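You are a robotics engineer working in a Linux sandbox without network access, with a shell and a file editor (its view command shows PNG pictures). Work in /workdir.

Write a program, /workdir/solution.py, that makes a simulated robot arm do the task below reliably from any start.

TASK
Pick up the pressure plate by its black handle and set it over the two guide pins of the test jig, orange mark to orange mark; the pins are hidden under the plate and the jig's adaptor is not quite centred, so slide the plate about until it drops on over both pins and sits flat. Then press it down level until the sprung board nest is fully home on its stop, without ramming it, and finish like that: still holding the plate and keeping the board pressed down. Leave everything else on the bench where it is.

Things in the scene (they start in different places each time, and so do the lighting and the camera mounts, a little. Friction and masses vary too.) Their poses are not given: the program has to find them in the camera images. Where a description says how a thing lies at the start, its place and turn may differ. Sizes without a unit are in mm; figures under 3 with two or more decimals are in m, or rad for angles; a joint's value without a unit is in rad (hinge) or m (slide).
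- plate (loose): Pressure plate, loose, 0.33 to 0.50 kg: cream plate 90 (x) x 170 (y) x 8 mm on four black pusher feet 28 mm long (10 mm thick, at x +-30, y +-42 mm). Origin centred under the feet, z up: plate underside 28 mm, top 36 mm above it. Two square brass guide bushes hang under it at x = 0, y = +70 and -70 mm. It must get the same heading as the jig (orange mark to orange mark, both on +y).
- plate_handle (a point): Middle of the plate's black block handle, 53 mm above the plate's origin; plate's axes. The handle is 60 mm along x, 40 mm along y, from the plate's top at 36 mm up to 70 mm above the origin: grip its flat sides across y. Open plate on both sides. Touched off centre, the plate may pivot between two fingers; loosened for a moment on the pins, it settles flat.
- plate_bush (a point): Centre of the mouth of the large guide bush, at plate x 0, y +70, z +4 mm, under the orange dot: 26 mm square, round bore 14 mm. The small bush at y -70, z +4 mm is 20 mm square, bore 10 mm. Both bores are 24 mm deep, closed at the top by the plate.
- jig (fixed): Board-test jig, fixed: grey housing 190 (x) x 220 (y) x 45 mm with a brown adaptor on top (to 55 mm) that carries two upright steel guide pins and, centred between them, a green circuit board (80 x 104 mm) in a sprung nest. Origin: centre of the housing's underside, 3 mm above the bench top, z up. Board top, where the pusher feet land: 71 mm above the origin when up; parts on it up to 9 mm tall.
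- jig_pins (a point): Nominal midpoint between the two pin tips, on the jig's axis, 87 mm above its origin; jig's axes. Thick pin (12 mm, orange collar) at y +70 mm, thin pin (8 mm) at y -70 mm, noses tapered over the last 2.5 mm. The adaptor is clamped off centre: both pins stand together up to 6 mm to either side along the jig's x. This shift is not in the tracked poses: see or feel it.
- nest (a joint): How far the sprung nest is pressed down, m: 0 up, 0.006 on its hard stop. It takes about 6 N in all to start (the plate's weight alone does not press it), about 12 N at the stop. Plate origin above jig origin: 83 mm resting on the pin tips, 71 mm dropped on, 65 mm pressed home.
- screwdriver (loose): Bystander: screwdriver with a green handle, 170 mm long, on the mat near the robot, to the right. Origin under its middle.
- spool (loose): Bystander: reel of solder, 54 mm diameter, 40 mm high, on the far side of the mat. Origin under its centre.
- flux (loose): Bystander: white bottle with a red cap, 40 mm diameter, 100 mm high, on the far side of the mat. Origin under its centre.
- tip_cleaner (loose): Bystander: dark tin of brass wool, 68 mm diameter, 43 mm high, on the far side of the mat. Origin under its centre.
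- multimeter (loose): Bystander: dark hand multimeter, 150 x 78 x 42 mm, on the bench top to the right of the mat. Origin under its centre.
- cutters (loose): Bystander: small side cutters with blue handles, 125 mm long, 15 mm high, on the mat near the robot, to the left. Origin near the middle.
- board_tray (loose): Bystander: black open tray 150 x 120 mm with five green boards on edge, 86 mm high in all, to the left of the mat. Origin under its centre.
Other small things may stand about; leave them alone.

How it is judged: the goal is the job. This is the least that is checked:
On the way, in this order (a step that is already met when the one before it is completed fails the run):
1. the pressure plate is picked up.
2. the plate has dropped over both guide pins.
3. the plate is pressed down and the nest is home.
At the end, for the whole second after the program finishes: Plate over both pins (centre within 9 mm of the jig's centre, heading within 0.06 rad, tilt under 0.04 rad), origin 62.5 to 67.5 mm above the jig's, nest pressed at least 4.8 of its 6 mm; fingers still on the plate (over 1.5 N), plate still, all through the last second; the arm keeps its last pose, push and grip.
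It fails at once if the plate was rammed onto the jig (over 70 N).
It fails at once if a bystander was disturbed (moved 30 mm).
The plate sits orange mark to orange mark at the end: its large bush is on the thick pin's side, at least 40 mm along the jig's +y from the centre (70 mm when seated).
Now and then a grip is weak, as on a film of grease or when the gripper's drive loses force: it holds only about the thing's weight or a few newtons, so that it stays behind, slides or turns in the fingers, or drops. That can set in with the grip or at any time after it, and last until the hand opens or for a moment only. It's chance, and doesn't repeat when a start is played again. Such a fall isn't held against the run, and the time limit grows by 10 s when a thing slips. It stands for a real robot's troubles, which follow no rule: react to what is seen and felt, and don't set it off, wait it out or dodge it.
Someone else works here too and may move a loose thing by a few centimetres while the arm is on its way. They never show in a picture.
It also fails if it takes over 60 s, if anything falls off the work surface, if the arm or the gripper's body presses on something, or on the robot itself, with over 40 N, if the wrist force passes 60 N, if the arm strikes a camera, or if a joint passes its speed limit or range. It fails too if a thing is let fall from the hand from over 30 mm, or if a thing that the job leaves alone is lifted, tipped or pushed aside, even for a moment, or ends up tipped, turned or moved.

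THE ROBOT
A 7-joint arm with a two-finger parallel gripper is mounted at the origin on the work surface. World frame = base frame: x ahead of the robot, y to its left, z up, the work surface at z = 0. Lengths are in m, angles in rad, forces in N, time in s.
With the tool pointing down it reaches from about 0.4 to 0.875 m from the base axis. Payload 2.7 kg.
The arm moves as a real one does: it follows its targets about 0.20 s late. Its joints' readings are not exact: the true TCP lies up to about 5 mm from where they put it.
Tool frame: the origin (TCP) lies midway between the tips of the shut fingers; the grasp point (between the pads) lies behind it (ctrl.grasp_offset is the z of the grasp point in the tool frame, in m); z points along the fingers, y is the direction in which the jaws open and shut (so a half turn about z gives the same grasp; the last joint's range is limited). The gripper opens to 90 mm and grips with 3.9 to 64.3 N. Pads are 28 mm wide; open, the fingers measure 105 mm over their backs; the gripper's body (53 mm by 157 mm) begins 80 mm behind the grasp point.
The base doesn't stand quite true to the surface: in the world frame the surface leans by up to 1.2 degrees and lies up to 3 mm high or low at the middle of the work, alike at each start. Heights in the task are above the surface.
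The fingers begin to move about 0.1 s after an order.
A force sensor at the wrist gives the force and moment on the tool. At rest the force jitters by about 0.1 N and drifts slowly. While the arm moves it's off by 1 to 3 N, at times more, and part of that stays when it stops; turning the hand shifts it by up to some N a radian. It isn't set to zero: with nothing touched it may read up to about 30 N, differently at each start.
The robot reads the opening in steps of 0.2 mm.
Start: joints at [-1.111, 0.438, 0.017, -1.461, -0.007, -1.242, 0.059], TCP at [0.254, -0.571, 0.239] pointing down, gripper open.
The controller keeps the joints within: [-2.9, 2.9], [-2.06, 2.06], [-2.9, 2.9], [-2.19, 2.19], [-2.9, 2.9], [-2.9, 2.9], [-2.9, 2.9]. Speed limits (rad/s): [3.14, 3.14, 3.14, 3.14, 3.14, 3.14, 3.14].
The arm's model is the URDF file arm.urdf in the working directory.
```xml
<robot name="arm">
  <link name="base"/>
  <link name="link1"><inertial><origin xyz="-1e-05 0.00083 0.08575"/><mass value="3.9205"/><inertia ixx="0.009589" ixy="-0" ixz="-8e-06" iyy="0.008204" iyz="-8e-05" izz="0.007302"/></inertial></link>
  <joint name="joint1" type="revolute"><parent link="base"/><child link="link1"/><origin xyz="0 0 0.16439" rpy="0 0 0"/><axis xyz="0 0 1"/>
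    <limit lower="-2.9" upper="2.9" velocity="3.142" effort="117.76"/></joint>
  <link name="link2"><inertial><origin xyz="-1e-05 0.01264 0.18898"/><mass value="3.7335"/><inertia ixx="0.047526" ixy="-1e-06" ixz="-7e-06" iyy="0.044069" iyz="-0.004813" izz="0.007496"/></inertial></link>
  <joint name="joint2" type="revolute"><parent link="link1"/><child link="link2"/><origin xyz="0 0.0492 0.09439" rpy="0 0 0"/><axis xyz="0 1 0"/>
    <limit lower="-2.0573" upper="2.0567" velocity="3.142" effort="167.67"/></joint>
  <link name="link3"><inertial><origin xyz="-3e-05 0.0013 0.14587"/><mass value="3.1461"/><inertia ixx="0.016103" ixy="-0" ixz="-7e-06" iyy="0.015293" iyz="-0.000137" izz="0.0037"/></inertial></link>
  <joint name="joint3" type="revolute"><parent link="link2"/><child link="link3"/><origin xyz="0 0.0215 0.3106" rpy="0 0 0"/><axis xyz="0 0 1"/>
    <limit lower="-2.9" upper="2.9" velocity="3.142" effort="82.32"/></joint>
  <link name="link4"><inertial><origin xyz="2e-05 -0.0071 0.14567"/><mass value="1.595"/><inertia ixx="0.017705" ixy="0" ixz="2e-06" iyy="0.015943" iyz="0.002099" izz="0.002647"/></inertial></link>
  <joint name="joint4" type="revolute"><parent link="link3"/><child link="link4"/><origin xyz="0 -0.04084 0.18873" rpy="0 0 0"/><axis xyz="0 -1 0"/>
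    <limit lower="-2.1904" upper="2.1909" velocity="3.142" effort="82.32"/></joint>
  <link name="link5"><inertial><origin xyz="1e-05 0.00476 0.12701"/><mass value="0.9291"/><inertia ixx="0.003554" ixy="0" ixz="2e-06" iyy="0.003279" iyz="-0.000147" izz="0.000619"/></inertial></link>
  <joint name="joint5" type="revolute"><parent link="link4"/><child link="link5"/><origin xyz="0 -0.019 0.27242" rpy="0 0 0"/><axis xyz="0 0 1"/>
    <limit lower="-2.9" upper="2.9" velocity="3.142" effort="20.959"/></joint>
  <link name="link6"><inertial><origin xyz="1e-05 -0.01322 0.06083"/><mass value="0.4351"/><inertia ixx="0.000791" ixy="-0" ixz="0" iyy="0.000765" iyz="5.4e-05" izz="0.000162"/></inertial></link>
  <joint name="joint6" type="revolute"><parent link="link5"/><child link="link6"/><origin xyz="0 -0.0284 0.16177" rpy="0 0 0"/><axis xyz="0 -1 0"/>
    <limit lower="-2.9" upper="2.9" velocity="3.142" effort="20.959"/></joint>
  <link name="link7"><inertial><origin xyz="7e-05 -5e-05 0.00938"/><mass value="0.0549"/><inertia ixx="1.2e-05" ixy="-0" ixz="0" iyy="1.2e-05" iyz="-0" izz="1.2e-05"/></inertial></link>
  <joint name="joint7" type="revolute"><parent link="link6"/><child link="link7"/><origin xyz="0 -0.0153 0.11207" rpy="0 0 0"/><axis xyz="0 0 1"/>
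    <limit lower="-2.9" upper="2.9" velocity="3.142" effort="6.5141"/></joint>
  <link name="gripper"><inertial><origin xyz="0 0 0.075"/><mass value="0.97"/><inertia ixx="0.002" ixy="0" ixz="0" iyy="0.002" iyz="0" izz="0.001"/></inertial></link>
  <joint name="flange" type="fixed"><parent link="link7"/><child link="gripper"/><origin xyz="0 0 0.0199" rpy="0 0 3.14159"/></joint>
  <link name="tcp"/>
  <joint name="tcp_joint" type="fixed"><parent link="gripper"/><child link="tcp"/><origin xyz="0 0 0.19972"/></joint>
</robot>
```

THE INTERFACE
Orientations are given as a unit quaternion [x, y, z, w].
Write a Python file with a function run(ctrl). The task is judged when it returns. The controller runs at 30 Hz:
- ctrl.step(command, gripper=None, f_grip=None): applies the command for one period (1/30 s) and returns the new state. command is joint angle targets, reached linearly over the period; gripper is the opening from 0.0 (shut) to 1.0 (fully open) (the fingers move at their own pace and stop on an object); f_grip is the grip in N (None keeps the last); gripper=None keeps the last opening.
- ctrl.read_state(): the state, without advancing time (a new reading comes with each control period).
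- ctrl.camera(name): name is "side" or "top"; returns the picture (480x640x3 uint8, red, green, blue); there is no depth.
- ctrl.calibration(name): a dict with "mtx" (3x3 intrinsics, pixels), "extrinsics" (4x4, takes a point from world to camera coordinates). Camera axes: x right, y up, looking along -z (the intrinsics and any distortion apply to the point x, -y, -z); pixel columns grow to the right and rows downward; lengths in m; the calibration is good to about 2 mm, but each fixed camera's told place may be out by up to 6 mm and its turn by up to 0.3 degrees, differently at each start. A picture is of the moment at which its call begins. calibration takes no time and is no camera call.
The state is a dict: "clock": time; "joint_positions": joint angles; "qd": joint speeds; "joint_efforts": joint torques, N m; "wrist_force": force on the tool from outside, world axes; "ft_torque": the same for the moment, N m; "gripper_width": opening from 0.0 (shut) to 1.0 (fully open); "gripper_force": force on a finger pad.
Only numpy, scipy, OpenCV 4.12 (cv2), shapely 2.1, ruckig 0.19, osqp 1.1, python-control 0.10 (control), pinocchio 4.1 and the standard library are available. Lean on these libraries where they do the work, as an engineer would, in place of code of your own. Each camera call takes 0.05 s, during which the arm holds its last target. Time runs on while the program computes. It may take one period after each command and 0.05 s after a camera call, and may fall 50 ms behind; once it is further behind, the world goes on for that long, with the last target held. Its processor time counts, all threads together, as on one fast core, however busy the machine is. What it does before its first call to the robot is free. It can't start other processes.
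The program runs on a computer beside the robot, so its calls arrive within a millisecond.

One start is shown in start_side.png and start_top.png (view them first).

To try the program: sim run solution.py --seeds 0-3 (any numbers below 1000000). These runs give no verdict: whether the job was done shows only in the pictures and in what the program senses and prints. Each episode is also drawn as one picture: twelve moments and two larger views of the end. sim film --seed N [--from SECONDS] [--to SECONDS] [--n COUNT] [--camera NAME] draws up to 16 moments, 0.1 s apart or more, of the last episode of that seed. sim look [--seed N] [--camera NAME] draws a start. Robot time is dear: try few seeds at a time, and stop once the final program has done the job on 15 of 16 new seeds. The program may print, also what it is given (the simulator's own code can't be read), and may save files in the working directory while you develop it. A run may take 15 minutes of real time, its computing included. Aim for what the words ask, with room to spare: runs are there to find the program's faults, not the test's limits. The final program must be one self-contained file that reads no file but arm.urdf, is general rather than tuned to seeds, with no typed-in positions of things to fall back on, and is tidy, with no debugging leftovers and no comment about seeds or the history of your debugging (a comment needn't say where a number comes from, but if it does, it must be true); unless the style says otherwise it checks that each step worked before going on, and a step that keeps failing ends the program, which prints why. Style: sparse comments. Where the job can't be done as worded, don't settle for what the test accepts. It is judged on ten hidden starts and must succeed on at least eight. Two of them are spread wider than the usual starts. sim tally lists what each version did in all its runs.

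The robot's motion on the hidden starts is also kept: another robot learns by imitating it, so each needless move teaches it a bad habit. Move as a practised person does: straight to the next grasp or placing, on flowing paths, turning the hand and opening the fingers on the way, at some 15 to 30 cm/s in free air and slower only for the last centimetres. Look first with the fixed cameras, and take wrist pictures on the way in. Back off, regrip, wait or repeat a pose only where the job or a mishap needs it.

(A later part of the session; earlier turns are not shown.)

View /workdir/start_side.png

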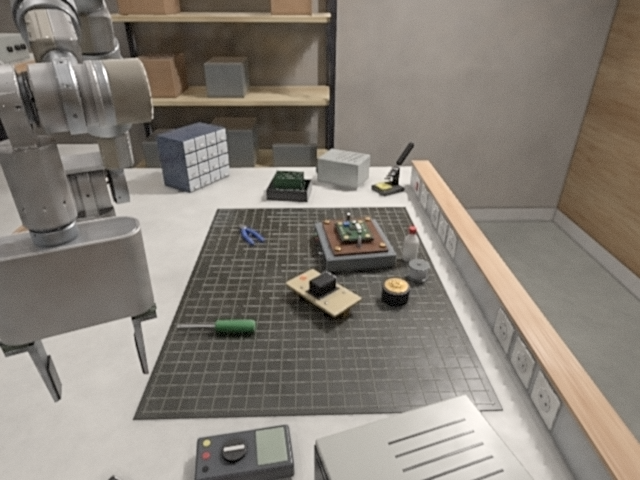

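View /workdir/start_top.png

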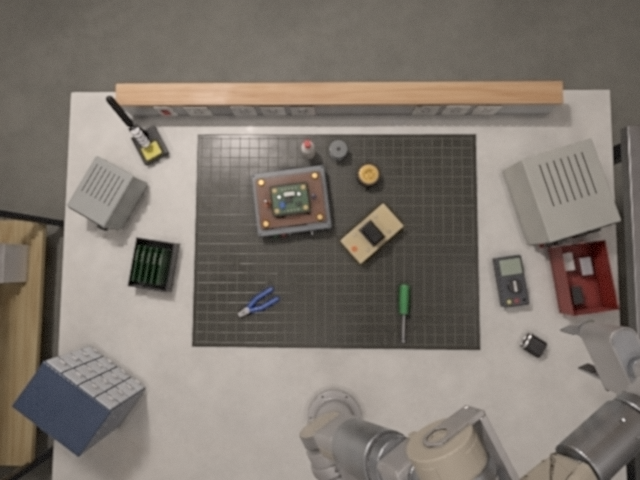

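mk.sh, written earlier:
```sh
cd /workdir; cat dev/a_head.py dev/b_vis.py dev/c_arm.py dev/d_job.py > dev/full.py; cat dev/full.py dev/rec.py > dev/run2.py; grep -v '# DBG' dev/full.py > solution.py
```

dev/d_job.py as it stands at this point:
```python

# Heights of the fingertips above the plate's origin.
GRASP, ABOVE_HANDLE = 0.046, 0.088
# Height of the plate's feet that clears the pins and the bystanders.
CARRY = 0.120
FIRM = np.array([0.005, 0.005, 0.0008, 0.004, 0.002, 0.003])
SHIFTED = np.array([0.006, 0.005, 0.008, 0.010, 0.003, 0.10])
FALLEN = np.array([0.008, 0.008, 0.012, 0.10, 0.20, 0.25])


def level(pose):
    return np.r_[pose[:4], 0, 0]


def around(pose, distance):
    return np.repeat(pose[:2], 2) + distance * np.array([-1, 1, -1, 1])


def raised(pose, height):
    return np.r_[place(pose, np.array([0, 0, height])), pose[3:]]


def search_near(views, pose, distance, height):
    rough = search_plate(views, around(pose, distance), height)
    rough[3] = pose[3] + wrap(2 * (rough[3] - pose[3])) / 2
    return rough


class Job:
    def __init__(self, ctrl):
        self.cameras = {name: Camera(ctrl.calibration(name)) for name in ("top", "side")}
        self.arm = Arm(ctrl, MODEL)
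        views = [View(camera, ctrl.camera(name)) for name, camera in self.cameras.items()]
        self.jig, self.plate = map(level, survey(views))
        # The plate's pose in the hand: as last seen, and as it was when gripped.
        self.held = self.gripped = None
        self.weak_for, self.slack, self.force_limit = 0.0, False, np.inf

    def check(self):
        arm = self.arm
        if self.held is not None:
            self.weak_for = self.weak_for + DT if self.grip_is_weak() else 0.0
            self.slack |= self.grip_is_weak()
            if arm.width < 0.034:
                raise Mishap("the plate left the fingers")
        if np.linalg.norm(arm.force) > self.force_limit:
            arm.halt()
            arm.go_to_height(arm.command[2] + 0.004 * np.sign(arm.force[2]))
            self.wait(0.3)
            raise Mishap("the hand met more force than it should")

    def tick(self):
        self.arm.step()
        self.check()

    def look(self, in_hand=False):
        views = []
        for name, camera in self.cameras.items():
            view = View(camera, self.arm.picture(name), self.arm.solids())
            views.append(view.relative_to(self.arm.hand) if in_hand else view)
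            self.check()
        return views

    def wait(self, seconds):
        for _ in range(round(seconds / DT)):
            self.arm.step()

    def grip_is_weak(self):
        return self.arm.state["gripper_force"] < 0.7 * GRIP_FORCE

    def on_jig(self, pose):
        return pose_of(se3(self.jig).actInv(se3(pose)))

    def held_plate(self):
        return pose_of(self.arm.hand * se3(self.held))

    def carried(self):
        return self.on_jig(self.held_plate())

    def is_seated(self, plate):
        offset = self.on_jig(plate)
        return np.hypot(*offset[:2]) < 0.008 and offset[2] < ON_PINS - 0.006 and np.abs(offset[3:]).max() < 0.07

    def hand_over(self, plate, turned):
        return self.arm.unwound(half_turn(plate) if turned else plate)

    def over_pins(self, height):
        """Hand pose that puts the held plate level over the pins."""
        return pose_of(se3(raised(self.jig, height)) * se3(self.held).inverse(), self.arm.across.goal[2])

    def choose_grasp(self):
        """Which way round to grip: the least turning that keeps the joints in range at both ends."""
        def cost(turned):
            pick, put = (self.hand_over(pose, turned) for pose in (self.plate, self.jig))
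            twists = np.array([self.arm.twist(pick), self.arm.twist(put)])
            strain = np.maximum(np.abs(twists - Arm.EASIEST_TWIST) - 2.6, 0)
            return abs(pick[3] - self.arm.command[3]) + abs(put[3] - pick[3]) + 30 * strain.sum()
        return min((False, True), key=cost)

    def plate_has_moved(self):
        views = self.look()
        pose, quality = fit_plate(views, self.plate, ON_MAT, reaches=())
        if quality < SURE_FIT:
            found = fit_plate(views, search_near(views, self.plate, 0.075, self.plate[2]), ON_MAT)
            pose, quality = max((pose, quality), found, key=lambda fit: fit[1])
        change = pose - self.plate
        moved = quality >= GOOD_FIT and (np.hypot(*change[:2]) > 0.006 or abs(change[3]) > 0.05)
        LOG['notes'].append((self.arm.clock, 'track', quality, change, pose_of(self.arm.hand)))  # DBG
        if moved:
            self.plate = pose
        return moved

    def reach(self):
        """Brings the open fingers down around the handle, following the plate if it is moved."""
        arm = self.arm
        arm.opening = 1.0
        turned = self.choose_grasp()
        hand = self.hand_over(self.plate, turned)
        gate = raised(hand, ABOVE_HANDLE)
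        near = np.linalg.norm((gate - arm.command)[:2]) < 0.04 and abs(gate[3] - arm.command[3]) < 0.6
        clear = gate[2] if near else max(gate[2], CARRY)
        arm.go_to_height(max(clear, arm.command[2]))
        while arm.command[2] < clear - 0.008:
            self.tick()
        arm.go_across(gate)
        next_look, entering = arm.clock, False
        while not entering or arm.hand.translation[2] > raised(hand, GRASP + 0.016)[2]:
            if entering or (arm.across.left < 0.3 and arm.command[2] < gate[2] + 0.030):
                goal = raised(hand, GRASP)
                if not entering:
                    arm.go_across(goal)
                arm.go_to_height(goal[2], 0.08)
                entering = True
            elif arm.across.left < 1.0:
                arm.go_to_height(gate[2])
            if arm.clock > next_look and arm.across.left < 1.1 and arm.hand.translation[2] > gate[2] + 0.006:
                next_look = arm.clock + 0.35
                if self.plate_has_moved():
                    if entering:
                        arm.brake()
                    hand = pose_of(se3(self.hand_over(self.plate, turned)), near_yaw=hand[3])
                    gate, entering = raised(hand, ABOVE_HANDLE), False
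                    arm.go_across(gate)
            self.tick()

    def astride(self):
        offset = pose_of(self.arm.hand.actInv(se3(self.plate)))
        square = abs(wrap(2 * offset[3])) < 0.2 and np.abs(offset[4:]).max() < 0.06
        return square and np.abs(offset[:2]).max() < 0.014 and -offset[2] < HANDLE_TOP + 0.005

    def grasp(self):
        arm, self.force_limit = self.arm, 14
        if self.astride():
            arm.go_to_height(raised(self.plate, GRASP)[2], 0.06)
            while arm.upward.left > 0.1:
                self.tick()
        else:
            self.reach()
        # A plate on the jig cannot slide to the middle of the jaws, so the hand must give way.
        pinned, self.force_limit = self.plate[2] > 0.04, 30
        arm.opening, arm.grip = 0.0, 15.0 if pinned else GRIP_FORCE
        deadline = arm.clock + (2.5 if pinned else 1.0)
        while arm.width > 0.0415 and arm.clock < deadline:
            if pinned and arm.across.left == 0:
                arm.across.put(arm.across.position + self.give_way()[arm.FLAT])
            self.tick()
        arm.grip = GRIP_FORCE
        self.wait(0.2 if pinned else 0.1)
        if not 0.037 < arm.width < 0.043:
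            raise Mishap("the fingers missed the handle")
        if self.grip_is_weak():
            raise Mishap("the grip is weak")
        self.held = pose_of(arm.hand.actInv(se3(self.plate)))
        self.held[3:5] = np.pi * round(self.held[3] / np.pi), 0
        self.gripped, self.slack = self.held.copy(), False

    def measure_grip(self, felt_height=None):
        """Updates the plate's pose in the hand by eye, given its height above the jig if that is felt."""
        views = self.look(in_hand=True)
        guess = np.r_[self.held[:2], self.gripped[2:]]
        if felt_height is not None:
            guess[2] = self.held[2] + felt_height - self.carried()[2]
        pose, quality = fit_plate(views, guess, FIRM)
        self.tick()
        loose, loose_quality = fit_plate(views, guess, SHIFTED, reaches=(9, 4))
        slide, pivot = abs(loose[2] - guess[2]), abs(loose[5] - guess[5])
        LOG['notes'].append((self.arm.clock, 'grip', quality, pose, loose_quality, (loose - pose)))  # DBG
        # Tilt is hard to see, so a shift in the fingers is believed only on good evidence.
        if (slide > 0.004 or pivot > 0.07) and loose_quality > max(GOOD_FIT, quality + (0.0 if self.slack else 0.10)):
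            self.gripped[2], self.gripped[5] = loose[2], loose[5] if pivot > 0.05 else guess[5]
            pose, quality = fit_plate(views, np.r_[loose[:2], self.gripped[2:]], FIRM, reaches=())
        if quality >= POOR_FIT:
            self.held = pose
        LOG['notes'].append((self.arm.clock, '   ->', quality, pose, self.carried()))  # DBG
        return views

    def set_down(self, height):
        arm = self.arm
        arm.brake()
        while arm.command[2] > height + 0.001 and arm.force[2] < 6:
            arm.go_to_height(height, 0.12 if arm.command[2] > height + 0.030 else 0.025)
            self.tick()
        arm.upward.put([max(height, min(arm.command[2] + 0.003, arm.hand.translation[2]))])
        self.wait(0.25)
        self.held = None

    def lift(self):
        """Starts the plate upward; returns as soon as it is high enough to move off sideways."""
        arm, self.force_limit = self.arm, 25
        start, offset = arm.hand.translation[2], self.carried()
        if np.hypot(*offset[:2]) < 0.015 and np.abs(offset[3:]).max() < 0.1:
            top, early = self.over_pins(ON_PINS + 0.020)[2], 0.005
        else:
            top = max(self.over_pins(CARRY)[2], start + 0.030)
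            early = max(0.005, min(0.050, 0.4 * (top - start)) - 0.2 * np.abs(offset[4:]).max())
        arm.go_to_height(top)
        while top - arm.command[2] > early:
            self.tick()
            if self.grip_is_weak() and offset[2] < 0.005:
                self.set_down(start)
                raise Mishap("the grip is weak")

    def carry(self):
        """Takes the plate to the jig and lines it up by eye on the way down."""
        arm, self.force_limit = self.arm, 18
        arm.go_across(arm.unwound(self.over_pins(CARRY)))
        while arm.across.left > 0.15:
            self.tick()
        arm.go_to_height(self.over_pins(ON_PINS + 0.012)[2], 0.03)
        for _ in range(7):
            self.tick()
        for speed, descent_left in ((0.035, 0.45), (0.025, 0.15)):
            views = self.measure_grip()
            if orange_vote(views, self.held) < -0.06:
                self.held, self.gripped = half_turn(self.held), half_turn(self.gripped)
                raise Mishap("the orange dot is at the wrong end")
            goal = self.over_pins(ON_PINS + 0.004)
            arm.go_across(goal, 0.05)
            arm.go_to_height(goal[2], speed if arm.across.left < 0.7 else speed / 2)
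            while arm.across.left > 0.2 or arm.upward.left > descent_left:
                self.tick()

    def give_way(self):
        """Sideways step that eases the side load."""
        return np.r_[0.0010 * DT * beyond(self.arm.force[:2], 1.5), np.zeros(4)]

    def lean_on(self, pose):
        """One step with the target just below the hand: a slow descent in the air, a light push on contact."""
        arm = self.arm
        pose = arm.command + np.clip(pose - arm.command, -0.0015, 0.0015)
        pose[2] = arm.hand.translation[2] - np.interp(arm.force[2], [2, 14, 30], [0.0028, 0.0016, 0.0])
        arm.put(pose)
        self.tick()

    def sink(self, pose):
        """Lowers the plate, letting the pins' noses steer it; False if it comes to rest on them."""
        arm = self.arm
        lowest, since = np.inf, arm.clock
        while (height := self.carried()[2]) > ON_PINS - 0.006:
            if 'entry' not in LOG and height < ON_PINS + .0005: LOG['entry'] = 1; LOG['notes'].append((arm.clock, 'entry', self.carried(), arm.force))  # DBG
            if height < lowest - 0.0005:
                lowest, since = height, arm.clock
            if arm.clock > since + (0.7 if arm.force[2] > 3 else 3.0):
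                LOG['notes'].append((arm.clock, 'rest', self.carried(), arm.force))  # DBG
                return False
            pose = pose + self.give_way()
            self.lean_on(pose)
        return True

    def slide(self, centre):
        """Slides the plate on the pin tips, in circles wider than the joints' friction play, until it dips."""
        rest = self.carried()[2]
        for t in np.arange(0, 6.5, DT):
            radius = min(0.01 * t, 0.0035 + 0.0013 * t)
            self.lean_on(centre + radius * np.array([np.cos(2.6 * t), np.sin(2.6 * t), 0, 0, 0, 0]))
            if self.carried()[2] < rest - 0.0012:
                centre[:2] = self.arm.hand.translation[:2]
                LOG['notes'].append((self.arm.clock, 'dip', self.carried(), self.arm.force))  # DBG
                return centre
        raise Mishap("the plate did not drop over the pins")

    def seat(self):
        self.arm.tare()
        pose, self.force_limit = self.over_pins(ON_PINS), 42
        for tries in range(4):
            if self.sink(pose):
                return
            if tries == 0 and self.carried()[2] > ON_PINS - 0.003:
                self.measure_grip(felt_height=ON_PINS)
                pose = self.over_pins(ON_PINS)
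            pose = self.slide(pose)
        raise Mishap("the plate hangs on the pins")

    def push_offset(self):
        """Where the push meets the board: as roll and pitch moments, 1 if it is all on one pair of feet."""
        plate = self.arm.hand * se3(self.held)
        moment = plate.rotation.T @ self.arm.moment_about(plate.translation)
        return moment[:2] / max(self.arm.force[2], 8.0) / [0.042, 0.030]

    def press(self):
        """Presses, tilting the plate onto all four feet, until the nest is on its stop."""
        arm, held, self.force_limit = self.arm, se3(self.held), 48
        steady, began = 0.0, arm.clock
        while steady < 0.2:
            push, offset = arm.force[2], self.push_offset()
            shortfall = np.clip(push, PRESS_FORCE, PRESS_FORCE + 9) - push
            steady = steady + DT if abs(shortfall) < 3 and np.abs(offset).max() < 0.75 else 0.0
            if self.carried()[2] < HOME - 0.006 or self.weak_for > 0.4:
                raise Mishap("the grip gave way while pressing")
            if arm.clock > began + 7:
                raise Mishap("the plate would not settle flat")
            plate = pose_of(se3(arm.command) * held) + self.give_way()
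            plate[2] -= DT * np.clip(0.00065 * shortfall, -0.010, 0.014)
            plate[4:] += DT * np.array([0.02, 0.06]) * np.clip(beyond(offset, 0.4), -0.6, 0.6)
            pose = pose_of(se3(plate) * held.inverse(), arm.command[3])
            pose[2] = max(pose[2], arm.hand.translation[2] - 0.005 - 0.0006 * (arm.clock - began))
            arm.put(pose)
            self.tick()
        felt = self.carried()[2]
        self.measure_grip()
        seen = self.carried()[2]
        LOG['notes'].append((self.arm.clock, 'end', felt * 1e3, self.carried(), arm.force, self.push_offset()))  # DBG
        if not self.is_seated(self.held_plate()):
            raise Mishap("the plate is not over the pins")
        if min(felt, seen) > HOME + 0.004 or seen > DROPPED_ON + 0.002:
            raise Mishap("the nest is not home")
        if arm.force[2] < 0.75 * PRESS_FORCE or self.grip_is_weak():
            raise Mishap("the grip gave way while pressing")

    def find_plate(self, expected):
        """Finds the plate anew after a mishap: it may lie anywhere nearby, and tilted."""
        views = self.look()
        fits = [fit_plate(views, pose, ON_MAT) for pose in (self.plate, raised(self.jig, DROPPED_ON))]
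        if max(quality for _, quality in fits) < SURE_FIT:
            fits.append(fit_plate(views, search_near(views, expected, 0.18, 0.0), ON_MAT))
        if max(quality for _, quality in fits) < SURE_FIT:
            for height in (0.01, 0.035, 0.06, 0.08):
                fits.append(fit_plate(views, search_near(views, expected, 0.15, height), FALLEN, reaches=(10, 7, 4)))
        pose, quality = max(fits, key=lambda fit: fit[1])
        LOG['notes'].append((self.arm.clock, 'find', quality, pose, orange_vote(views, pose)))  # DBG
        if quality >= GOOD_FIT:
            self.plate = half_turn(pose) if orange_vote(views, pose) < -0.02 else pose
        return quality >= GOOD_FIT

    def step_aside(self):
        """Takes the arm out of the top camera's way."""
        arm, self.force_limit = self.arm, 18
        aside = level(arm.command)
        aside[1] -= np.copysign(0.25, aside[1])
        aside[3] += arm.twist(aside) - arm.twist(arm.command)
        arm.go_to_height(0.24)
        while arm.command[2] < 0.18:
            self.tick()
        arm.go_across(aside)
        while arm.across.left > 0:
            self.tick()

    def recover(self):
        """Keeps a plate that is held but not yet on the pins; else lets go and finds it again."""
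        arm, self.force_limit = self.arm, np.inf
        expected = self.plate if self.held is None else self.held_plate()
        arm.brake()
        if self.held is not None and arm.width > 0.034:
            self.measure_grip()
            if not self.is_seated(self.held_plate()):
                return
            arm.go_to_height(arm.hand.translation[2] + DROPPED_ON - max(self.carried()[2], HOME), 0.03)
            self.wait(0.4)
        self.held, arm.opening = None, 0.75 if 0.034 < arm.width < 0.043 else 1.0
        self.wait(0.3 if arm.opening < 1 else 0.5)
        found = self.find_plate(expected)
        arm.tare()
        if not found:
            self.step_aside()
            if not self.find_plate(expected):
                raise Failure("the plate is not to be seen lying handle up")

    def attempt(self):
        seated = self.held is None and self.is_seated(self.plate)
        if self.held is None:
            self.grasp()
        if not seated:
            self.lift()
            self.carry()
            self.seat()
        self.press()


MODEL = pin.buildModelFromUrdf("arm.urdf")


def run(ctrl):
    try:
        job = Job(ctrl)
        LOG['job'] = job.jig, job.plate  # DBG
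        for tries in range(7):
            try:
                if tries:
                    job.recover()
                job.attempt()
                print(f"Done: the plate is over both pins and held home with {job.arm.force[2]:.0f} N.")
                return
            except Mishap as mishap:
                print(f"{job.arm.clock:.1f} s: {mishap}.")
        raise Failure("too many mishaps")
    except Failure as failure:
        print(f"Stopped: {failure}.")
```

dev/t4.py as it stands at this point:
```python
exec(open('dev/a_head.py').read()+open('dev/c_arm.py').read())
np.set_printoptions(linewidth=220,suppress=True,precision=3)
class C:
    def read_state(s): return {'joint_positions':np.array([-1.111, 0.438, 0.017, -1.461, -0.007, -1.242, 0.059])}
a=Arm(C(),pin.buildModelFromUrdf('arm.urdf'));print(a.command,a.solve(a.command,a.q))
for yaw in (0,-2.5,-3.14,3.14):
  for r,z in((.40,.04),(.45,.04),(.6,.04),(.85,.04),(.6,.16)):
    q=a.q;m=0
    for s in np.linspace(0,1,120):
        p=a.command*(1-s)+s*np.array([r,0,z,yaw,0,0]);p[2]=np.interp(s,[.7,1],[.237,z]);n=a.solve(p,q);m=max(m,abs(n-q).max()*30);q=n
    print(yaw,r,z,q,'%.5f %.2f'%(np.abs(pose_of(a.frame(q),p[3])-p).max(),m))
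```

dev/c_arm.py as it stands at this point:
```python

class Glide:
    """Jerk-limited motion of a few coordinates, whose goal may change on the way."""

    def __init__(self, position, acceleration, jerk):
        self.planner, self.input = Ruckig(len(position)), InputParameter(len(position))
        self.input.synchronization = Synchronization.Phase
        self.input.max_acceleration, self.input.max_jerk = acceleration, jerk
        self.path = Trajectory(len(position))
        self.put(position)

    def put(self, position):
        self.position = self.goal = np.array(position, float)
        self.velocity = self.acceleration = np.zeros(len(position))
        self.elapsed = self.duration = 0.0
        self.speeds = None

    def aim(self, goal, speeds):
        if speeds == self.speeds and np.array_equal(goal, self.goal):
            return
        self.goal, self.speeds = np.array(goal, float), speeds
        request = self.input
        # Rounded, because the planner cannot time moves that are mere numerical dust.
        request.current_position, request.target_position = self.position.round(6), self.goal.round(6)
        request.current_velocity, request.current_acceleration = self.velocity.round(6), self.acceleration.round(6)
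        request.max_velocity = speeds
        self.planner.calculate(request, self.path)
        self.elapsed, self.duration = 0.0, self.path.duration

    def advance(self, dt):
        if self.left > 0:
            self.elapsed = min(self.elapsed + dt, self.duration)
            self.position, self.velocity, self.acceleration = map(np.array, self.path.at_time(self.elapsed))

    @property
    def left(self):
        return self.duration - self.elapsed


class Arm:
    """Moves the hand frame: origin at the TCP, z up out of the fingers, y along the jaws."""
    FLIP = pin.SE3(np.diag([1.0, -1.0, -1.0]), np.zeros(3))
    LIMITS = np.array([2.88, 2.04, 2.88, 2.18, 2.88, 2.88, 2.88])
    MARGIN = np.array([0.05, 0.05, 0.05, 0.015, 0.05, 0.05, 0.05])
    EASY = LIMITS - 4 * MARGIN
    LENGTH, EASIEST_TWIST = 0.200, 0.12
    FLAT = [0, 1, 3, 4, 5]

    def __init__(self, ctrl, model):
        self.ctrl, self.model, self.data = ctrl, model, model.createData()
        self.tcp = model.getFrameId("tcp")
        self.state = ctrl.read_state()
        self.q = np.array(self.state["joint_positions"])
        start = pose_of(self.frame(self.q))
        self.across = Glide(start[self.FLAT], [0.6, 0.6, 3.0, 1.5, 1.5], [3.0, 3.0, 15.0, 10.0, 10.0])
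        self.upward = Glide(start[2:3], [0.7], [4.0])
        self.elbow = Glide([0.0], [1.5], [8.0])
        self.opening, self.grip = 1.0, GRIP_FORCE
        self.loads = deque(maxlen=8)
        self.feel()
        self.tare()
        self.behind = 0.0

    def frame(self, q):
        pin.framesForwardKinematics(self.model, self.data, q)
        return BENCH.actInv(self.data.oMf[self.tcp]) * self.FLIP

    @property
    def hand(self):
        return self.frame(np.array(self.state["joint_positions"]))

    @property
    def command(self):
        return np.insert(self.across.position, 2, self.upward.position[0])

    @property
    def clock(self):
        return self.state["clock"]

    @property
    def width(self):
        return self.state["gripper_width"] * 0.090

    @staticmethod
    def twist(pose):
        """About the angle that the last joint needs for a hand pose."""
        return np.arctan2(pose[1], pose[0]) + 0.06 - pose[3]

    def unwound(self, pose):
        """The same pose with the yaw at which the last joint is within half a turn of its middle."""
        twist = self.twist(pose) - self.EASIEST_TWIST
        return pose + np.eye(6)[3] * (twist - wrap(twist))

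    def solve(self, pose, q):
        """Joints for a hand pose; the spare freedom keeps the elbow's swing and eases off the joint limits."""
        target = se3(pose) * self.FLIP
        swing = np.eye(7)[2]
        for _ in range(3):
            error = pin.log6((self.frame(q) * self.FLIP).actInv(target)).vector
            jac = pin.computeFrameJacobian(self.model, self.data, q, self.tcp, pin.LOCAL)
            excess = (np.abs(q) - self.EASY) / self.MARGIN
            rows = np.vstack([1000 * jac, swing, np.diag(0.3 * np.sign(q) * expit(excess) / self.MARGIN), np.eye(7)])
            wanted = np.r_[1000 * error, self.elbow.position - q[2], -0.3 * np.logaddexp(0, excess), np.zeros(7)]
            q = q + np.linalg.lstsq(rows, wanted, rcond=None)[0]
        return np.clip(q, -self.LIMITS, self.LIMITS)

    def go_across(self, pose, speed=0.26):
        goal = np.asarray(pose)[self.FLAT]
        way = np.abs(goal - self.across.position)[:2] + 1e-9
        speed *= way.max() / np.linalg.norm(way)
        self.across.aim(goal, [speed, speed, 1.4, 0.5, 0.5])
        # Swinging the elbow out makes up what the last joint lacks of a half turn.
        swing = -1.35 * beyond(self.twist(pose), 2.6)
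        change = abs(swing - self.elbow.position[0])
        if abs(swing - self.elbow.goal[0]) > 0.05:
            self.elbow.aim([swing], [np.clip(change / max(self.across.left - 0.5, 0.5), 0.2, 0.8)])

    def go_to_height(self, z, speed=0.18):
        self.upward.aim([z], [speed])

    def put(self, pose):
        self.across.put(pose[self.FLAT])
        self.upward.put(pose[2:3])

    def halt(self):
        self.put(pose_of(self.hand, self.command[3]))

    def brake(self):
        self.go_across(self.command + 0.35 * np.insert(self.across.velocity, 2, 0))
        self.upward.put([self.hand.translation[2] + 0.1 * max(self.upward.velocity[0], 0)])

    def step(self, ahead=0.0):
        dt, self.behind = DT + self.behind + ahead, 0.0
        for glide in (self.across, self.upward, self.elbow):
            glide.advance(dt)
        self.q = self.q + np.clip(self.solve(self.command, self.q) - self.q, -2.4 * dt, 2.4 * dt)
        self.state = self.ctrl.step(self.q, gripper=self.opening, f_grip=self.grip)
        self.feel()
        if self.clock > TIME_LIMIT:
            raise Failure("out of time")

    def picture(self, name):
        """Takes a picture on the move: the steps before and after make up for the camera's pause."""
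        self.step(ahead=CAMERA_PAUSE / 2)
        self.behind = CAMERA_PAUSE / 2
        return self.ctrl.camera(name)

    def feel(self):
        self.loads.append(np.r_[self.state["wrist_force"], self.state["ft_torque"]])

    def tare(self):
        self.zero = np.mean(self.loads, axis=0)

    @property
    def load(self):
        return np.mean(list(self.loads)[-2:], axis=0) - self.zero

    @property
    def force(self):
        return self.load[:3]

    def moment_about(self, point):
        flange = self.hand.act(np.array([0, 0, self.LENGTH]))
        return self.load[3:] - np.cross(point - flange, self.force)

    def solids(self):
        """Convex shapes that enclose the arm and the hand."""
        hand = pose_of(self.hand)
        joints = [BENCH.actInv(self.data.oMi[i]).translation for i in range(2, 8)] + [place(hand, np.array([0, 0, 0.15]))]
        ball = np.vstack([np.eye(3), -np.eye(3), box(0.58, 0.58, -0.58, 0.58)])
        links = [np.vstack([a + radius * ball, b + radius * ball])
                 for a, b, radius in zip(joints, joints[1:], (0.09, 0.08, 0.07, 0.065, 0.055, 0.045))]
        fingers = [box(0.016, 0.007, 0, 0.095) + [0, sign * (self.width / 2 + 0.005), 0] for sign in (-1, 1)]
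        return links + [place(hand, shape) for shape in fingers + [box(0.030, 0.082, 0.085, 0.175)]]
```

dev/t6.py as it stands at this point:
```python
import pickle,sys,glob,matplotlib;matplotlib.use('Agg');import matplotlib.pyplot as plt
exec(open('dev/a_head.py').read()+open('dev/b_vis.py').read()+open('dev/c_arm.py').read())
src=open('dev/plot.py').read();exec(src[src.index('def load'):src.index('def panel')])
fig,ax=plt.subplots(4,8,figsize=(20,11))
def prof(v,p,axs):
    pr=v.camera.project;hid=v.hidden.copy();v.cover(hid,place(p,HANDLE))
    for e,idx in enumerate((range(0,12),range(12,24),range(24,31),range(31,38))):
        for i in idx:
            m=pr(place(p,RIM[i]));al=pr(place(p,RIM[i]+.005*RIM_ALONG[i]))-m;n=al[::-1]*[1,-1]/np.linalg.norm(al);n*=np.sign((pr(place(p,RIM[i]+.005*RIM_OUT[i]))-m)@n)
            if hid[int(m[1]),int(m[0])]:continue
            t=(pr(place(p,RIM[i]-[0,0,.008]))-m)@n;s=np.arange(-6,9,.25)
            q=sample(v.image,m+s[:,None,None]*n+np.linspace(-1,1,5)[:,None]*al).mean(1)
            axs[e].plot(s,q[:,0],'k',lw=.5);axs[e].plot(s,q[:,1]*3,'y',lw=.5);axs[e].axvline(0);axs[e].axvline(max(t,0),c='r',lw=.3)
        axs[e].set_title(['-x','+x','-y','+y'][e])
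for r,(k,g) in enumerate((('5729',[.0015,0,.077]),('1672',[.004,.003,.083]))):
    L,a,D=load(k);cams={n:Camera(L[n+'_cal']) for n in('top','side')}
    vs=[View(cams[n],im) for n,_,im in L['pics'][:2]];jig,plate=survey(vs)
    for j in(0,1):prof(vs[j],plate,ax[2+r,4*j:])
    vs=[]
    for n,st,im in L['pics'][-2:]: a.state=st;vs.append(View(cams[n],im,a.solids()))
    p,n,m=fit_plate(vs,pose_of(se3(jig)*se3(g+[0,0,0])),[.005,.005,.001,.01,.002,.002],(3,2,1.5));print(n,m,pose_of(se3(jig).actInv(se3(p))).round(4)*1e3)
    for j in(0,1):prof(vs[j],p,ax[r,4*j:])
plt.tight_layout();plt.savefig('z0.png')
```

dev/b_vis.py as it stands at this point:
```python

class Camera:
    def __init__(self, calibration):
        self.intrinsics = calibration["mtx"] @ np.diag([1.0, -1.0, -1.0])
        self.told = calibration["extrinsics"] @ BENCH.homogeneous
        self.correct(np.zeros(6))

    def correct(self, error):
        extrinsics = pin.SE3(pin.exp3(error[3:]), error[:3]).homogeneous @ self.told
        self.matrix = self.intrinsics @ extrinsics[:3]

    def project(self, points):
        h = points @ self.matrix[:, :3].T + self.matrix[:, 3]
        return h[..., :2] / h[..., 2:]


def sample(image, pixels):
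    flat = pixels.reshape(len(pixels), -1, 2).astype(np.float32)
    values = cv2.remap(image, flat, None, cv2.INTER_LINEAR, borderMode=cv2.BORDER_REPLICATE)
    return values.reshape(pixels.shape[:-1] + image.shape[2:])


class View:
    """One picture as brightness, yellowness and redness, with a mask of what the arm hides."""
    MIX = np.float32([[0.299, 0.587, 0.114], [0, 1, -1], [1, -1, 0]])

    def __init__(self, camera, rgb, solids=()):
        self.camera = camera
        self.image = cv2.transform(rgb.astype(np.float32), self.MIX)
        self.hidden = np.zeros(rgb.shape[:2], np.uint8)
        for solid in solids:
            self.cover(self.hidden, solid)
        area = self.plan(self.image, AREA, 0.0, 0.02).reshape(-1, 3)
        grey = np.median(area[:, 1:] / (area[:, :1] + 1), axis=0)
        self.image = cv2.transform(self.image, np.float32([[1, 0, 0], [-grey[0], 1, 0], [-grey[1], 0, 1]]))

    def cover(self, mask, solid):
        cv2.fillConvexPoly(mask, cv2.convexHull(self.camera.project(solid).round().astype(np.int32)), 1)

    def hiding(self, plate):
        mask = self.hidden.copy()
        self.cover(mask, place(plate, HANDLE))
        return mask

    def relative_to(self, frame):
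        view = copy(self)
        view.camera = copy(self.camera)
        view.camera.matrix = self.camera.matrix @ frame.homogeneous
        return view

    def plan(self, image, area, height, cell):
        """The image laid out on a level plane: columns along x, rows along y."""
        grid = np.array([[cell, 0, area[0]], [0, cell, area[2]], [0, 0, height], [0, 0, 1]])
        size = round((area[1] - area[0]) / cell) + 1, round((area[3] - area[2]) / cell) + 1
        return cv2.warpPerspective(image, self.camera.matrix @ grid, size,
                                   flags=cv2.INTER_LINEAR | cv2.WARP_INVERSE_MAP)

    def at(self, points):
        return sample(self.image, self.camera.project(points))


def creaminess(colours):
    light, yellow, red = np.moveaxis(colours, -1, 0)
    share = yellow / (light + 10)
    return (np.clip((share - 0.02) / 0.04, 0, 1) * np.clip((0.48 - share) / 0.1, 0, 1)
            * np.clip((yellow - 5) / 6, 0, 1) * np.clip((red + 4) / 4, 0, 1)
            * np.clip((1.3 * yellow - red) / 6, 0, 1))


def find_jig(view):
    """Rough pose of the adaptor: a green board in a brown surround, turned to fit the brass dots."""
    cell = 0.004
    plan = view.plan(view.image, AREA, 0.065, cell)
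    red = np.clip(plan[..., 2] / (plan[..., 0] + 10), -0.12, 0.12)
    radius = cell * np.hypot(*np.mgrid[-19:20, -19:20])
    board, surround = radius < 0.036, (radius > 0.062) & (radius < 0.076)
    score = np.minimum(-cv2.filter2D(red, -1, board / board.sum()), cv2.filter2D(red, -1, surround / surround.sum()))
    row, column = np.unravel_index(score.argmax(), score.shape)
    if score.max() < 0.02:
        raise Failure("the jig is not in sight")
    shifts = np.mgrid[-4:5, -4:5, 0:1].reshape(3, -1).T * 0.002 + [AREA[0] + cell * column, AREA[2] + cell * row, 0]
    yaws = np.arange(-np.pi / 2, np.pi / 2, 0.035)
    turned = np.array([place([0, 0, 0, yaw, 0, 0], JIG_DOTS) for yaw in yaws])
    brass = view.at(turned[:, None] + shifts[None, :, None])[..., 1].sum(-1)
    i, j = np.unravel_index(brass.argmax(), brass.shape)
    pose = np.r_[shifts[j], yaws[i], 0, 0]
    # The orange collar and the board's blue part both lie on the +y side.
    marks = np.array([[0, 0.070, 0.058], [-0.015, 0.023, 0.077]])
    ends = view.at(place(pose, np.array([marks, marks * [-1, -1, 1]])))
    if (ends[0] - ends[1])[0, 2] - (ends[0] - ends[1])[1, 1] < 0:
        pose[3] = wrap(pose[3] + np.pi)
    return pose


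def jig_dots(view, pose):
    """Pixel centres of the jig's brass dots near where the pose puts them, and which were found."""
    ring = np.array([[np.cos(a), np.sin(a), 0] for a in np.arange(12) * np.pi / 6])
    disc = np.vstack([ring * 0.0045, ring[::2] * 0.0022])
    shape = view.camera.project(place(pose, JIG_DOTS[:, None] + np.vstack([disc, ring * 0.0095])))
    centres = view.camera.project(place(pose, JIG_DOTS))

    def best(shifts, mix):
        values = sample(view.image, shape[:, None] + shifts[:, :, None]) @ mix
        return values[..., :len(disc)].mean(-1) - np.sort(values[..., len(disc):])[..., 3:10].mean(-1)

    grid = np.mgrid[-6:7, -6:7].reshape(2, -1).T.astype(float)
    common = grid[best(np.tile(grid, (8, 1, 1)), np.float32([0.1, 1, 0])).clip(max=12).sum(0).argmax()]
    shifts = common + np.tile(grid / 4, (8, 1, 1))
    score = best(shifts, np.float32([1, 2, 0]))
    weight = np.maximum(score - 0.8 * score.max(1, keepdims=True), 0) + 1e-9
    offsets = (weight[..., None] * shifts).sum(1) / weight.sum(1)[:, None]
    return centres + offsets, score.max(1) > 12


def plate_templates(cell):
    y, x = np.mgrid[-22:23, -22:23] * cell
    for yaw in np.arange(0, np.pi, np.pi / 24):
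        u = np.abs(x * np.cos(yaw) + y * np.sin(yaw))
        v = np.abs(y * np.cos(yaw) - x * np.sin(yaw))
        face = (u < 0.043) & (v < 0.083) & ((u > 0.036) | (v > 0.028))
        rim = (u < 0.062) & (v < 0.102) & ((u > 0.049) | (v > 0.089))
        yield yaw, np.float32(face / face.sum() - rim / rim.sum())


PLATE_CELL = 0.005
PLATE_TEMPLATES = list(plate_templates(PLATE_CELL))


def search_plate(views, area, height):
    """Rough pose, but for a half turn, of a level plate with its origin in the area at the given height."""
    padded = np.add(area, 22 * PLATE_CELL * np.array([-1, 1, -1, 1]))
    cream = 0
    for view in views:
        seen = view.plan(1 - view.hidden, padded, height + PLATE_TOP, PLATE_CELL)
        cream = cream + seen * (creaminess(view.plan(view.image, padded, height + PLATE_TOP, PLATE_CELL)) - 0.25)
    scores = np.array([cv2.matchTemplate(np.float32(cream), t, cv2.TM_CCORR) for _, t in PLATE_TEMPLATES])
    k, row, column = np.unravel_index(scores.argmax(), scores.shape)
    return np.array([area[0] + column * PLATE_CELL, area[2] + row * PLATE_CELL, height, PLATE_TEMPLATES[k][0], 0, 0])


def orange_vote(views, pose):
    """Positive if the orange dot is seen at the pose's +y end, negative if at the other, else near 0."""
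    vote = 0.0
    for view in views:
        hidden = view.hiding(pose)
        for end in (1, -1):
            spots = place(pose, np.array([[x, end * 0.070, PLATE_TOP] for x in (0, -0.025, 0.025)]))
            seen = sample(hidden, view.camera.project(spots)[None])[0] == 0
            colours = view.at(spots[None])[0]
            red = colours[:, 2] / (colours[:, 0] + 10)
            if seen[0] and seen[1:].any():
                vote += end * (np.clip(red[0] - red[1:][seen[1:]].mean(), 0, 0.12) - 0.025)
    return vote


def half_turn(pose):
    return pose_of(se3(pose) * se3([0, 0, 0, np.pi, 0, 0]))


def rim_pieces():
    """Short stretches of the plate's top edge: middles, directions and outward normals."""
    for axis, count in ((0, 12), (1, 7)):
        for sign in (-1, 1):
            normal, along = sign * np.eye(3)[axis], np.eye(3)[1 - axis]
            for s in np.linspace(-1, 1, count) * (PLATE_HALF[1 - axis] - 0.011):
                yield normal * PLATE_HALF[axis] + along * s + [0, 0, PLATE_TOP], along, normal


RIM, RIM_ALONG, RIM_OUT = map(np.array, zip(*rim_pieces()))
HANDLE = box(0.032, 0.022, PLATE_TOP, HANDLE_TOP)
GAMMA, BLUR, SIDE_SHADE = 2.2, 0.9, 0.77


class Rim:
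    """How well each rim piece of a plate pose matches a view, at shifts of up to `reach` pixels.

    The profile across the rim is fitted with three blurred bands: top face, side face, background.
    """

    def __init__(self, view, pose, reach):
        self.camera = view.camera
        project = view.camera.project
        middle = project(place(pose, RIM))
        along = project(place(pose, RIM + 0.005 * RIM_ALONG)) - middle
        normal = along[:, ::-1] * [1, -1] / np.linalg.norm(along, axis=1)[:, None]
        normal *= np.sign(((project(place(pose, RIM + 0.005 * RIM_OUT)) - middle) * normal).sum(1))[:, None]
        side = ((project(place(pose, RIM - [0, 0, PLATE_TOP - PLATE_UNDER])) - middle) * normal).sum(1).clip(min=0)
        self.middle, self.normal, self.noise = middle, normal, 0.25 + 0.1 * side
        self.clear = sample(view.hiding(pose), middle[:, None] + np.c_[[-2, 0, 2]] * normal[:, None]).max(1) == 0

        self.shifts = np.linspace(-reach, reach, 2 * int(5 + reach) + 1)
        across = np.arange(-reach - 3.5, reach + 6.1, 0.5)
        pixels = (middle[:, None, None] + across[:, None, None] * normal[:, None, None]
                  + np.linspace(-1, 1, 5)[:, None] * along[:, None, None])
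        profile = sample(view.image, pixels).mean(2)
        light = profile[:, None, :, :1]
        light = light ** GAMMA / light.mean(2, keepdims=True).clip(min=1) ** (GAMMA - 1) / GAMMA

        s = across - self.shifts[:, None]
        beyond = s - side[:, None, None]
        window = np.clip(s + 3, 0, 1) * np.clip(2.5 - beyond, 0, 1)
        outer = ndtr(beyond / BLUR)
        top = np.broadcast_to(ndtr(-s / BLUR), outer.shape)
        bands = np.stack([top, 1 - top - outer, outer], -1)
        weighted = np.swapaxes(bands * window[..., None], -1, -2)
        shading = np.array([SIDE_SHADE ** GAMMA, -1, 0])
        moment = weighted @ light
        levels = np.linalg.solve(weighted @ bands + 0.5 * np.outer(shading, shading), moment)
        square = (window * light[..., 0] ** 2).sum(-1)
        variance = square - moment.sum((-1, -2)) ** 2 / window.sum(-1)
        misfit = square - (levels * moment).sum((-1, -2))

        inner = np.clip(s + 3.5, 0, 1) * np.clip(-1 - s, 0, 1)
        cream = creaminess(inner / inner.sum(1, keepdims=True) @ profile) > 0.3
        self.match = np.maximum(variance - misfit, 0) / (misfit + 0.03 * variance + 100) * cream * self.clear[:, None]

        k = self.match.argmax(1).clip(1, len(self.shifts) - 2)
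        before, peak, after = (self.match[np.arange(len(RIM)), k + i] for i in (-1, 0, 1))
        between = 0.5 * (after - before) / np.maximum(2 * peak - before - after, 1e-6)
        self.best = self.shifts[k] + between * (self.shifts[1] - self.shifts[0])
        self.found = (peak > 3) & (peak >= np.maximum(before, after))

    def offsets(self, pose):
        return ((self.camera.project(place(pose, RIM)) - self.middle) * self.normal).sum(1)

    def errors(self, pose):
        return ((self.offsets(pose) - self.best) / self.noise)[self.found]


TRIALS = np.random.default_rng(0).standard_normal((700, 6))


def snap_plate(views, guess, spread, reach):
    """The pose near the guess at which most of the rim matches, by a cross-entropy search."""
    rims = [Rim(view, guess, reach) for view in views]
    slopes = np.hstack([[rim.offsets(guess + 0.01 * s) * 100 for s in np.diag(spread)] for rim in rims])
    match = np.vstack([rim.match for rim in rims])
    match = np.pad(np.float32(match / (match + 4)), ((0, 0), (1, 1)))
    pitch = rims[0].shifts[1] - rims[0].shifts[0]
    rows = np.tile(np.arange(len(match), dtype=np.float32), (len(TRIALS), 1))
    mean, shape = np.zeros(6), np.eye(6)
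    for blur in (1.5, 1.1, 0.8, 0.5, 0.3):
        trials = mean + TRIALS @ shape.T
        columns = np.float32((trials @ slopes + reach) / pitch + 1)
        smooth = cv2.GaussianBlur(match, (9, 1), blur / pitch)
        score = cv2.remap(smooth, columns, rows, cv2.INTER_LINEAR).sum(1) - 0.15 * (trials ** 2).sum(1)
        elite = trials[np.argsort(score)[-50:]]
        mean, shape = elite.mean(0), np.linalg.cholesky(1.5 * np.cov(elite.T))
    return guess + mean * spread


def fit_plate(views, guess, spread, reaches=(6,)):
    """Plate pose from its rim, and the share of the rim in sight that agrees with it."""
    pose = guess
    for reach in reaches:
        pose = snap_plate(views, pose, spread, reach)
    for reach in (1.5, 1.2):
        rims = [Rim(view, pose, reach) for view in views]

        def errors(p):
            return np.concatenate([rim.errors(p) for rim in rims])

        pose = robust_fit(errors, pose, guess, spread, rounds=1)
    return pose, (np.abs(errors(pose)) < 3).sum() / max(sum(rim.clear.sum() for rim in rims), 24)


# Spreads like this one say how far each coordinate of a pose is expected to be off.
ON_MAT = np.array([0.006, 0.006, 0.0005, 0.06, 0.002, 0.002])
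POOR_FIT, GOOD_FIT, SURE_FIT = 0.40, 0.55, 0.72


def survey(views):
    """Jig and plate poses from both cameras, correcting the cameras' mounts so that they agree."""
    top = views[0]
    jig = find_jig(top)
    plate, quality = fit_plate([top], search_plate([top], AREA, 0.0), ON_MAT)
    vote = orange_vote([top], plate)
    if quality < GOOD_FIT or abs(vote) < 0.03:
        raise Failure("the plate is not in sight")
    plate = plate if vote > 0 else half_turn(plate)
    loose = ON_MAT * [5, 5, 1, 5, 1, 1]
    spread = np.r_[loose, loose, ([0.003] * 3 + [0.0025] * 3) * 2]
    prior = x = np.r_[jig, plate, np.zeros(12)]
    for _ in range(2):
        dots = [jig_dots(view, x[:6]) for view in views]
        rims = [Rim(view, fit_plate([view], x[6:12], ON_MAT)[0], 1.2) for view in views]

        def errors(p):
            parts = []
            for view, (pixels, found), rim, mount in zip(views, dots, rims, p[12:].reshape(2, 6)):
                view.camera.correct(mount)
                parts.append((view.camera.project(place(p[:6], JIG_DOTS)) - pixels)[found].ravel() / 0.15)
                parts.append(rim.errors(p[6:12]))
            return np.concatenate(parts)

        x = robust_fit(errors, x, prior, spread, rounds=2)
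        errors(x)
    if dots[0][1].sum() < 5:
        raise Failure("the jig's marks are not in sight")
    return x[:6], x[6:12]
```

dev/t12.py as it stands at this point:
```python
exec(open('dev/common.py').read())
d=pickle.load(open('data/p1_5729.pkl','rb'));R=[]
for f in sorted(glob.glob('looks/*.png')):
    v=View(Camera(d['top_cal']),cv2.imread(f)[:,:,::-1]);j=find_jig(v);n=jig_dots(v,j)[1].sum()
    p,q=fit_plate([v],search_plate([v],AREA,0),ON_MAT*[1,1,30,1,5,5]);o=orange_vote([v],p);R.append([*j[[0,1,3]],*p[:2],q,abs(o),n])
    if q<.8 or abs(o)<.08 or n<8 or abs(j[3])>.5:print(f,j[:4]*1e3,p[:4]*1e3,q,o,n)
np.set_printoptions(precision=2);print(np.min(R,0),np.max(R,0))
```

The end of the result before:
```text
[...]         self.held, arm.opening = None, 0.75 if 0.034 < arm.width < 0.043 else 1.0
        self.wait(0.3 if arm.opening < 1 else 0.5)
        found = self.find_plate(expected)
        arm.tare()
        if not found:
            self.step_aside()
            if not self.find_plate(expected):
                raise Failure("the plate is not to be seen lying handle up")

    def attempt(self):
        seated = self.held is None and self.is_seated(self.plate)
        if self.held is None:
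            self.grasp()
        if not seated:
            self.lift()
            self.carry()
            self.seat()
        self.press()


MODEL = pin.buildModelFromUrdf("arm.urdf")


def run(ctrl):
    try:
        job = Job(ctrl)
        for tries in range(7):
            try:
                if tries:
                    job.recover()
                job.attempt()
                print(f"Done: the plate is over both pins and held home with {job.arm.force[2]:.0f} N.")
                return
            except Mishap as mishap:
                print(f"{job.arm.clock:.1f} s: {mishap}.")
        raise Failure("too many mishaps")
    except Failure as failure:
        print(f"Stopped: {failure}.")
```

```bash
cd /workdir; python - <<'E'
s=open('dev/d_job.py').read()
def rep(a,b):
    global s
    assert s.count(a)==1,a
    s=s.replace(a,b)
rep("        arm = self.arm\n        arm.opening = 1.0\n","        arm, self.force_limit = self.arm, 25\n        arm.opening = 1.0\n")
rep("                if not entering:\n                    arm.go_across(goal)\n","                if not entering:\n                    arm.go_across(goal)\n                    self.expect_contact(12)\n")
rep("    def tick(self):",'''    def expect_contact(self, force_limit):
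        """Zeroes the wrist sensor, which drifts as the hand turns, just before it is needed."""
        self.arm.tare()
        self.force_limit = force_limit

    def tick(self):''')
rep('''way down."""
        arm, self.force_limit = self.arm, 18''','''way down."""
        arm = self.arm''')
rep("        arm.go_to_height(self.over_pins(ON_PINS + 0.012)[2], 0.03)\n","        self.expect_contact(12)\n        arm.go_to_height(self.over_pins(ON_PINS + 0.012)[2], 0.03)\n")
rep("        self.arm.tare()\n        pose, self.force_limit = self.over_pins(ON_PINS), 42\n","        self.expect_contact(42)\n        pose = self.over_pins(ON_PINS)\n")
rep("            if self.carried()[2] < HOME - 0.006 or self.weak_for > 0.4:","            if self.carried()[2] < (DROPPED_ON if self.weak_for > 0.3 else HOME - 0.006):")
rep("arm, self.force_limit = self.arm, 18\n        aside","arm, self.force_limit = self.arm, 25\n        aside")
s="\n"+s
open('dev/d_job.py','w').write(s)
s=open('dev/c_arm.py').read()
s="\n"+s
rep("        joints = [BENCH.actInv(self.data.oMi[i]).translation for i in range(2, 8)] + [place(hand, np.array([0, 0, 0.15]))]\n","        joints = [BENCH.actInv(self.data.oMi[i]).translation for i in range(2, 8)]\n        joints.append(place(hand, np.array([0, 0, 0.15])))\n")
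rep("    LENGTH, EASIEST_TWIST = 0.200, 0.12\n","    TO_FLANGE, EASIEST_TWIST = 0.200, 0.12\n");rep("self.LENGTH","self.TO_FLANGE")
open('dev/c_arm.py','w').write(s)
s=open('dev/b_vis.py').read()
rep("        beyond = s - side","        below = s - side");rep("2.5 - beyond","2.5 - below");rep("ndtr(beyond /","ndtr(below /")
open('dev/b_vis.py','w').write(s)
E
sh dev/mk.sh
cat > dev/t13.py <<'E'
exec(open('dev/common.py').read())
d=pickle.load(open('data/p1_5729.pkl','rb'));R=[]
for f in sorted(glob.glob('looks/*.png')):
    v=View(Camera(d['top_cal']),cv2.imread(f)[:,:,::-1]);j=find_jig(v)
    p,q=fit_plate([v],search_plate([v],AREA,0),ON_MAT*[1,1,30,1,5,5]);p=p if orange_vote([v],p)>0 else half_turn(p)
    tw=min(max(abs(wrap(Arm.twist(x)+k-.12)) for x in(p,j)) for k in(0,np.pi))
    R.append((f[6:9],tw,np.hypot(*(j[:2]-[.45,0])),np.hypot(*p[:2]),np.hypot(*j[:2])))
for i,sg,n in((1,-1,'twist'),(2,1,'nadir'),(3,1,'plate r min'),(4,-1,'jig r max')):print(n,[(r[0],round(r[i],3)) for r in sorted(R,key=lambda r:sg*r[i])[:3]])
E
python dev/t13.py
cat > dev/fD.py <<'E'

TAG='D'
_init=Job.__init__; J=[]; N=[0]
def init(self,ctrl):
    key=int(abs(ctrl.read_state()['wrist_force'][0]) * 1000)
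    _init(self,ctrl); J.append(self); J.append(WHEN[key])
Job.__init__=init
def FAULT(g,f):
    if J and N[0]==0 and J[0].held is not None and J[1](J[0].carried()): N[0]=1; print('weak at',J[0].arm.clock)
    if N[0]==1 and g>0: N[0]=2
    return g,(3.9 if N[0]==1 else f)
WHEN={3688:lambda c:c[2]>.01,8646:lambda c:np.hypot(*c[:2])<.15,4459:lambda c:np.hypot(*c[:2])<.01 and c[2]<.068}
E
cat dev/run2.py dev/fD.py > dev/runD.py; sim run dev/runD.py --seeds 10-12 | cut -c1-200 | grep -v -e ' grip [01]' -e drawn
```

```text
twist [('156', np.float64(3.071)), ('183', np.float64(2.933)), ('157', np.float64(2.889))]
nadir [('135', np.float64(0.071)), ('215', np.float64(0.091)), ('167', np.float64(0.093))]
plate r min [('172', np.float64(0.454)), ('125', np.float64(0.461)), ('173', np.float64(0.469))]
jig r max [('216', np.float64(0.733)), ('208', np.float64(0.732)), ('199', np.float64(0.725))]
seed 10: ran (16.03 s)
  peaks (forces smoothed over 0.04 s; joint_speed as a share of its limit): {'wrist_N': 35.86, 'joint_speed': 0.35}
  printed:
    key 3688
    weak at 4.3667
    5.2 s: the grip is weak.
    Done: the plate is over both pins and held home with 38 N.
    hold dF [0.1, 0.7, 0.7, 0.7, 0.7]
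    5.65 find 0.86 [ 538.4 -249.4   -0.6  839.2   -0.1    0.2] 0.12
    9.67    -> 0.85 [ -7.    6.1 -45.8  -0.3   0.2  -1.1] [ -8.2   1.4 117.2   0.2   0.3  -0.2]
    10.20    -> 0.88 [ -7.    6.  -45.9  -4.7  -0.7   0.1] [-2.1  2.4 98.  -1.1 -1.1  0.7]
    11.07 entry [ 0.1 -0.1 83.2  0.2 -0.3 -0.3] [ 0.  -0.1 -0.4]
    13.63    -> 0.97 [ -6.9   6.1 -45.5  -3.4  -0.2   1. ] [ 1.7  0.1 63.4 -5.1 -6.3 -4.5]
    13.63 end 62.92 [ 1.7  0.1 63.4 -5.1 -6.3 -4.5] [-5.5  0.1 38.4] [-0.2 -0.1]
seed 11: ran (18.3 s)
  peaks (forces smoothed over 0.04 s; joint_speed as a share of its limit): {'wrist_N': 44.07, 'joint_speed': 0.38}
  printed:
    key 8646
    weak at 6.4
    10.5 s: the grip gave way while pressing.
    12.2 s: the grip gave way while pressing.
    Done: the plate is over both pins and held home with 29 N.
    hold dF [-0.0, 0.0, 0.1, 0.0, -0.0]
    8.07    -> 0.86 [   8.     0.4  -47.2 3139.6    0.3   -1.6] [ -5.6  -2.3 116.9  -9.1   1.8  -5.1]
    8.57    -> 0.90 [   7.7    0.4  -46.5 3141.    -0.1   -2.1] [-4.5  1.6 97.3  6.1 -1.8  2.6]
    9.53 entry [ 0.1  0.2 83.4  0.6  0.1 -0.2] [ 0.2  0.2 -0.4]
    10.70    -> 1.00 [   7.2    0.1  -46.6 3142.     0.3   -2.4] [ 0.6  0.7 70.   1.6  0.7  0.1]
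    11.52 find 0.93 [ 557.3   87.    71.1 -277.    -0.7   -0.5] 0.03
    12.40    -> 0.93 [    6.2     0.3   -46.  -3141.9    -0.1    -6.4] [ 1.  -0.  70.6  0.9 -1.  -2.1]
    13.22 find 1.00 [ 557.    85.8   70.7 -277.8   -0.6   -1.2] 0.03
    15.90    -> 1.00 [    7.4     0.5   -46.3 -3143.4     0.     -4.5] [  1.8   0.5  64.1  -1.9  -0.1 -11.1]
    15.90 end 64.05 [  1.8   0.5  64.1  -1.9  -0.1 -11.1] [ 0.5 -1.  29.3] [-0.1  0.6]
seed 12: ran (22.33 s)
  peaks (forces smoothed over 0.04 s; joint_speed as a share of its limit): {'wrist_N': 28.78, 'joint_speed': 0.18}
  printed:
    key 4459
    6.5 s: the grip is weak.
    weak at 13.7667
    14.1 s: the grip gave way while pressing.
    16.0 s: the grip gave way while pressing.
    Done: the plate is over both pins and held home with 26 N.
    hold dF [0.1, 0.1, 0.0, 0.0, 0.1]
    6.92 find 0.93 [622.1 319.3  -0.6 180.1   0.6  -0.1] 0.02
    11.13    -> 0.95 [ -0.7   7.6 -47.6  -1.3  -0.7   0.6] [ -1.6   1.3 115.   -0.9  -0.4   3.1]
    11.63    -> 0.98 [ -0.6   7.6 -47.7  -1.   -0.4   0.2] [ 0.3 -0.3 98.2 -0.2 -0.  -0.6]
    12.47 entry [-0.1 -0.1 83.5 -0.5  0.5 -0.1] [ 0.   0.1 -0.4]
    14.30    -> 0.97 [ -0.7   7.5 -40.1  -1.5  -0.1   0.4] [-0.1 -0.6 70.3 -2.3 -2.   0.4]
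    15.12 find 0.97 [ 588.8 -216.9   71.2 -194.7   -0.8    0.1] 0.12
    16.20    -> 0.97 [ -0.3   7.8 -43.7  -0.6  -0.4  -3.6] [ 0.1  1.5 72.3  1.7 -2.5 -0.6]
    17.02 find 0.97 [ 589.7 -216.2   71.3 -190.8   -1.5    0.2] 0.12
    19.93    -> 0.97 [ -1.2   7.7 -45.1  -0.   -0.4  -0.8] [-0.   1.  64.8  1.2 -3.5 -8.4]
    19.93 end 64.75 [-0.   1.  64.8  1.2 -3.5 -8.4] [-3.3  2.9 26.4] [-0.1  0.5]
3 run
```

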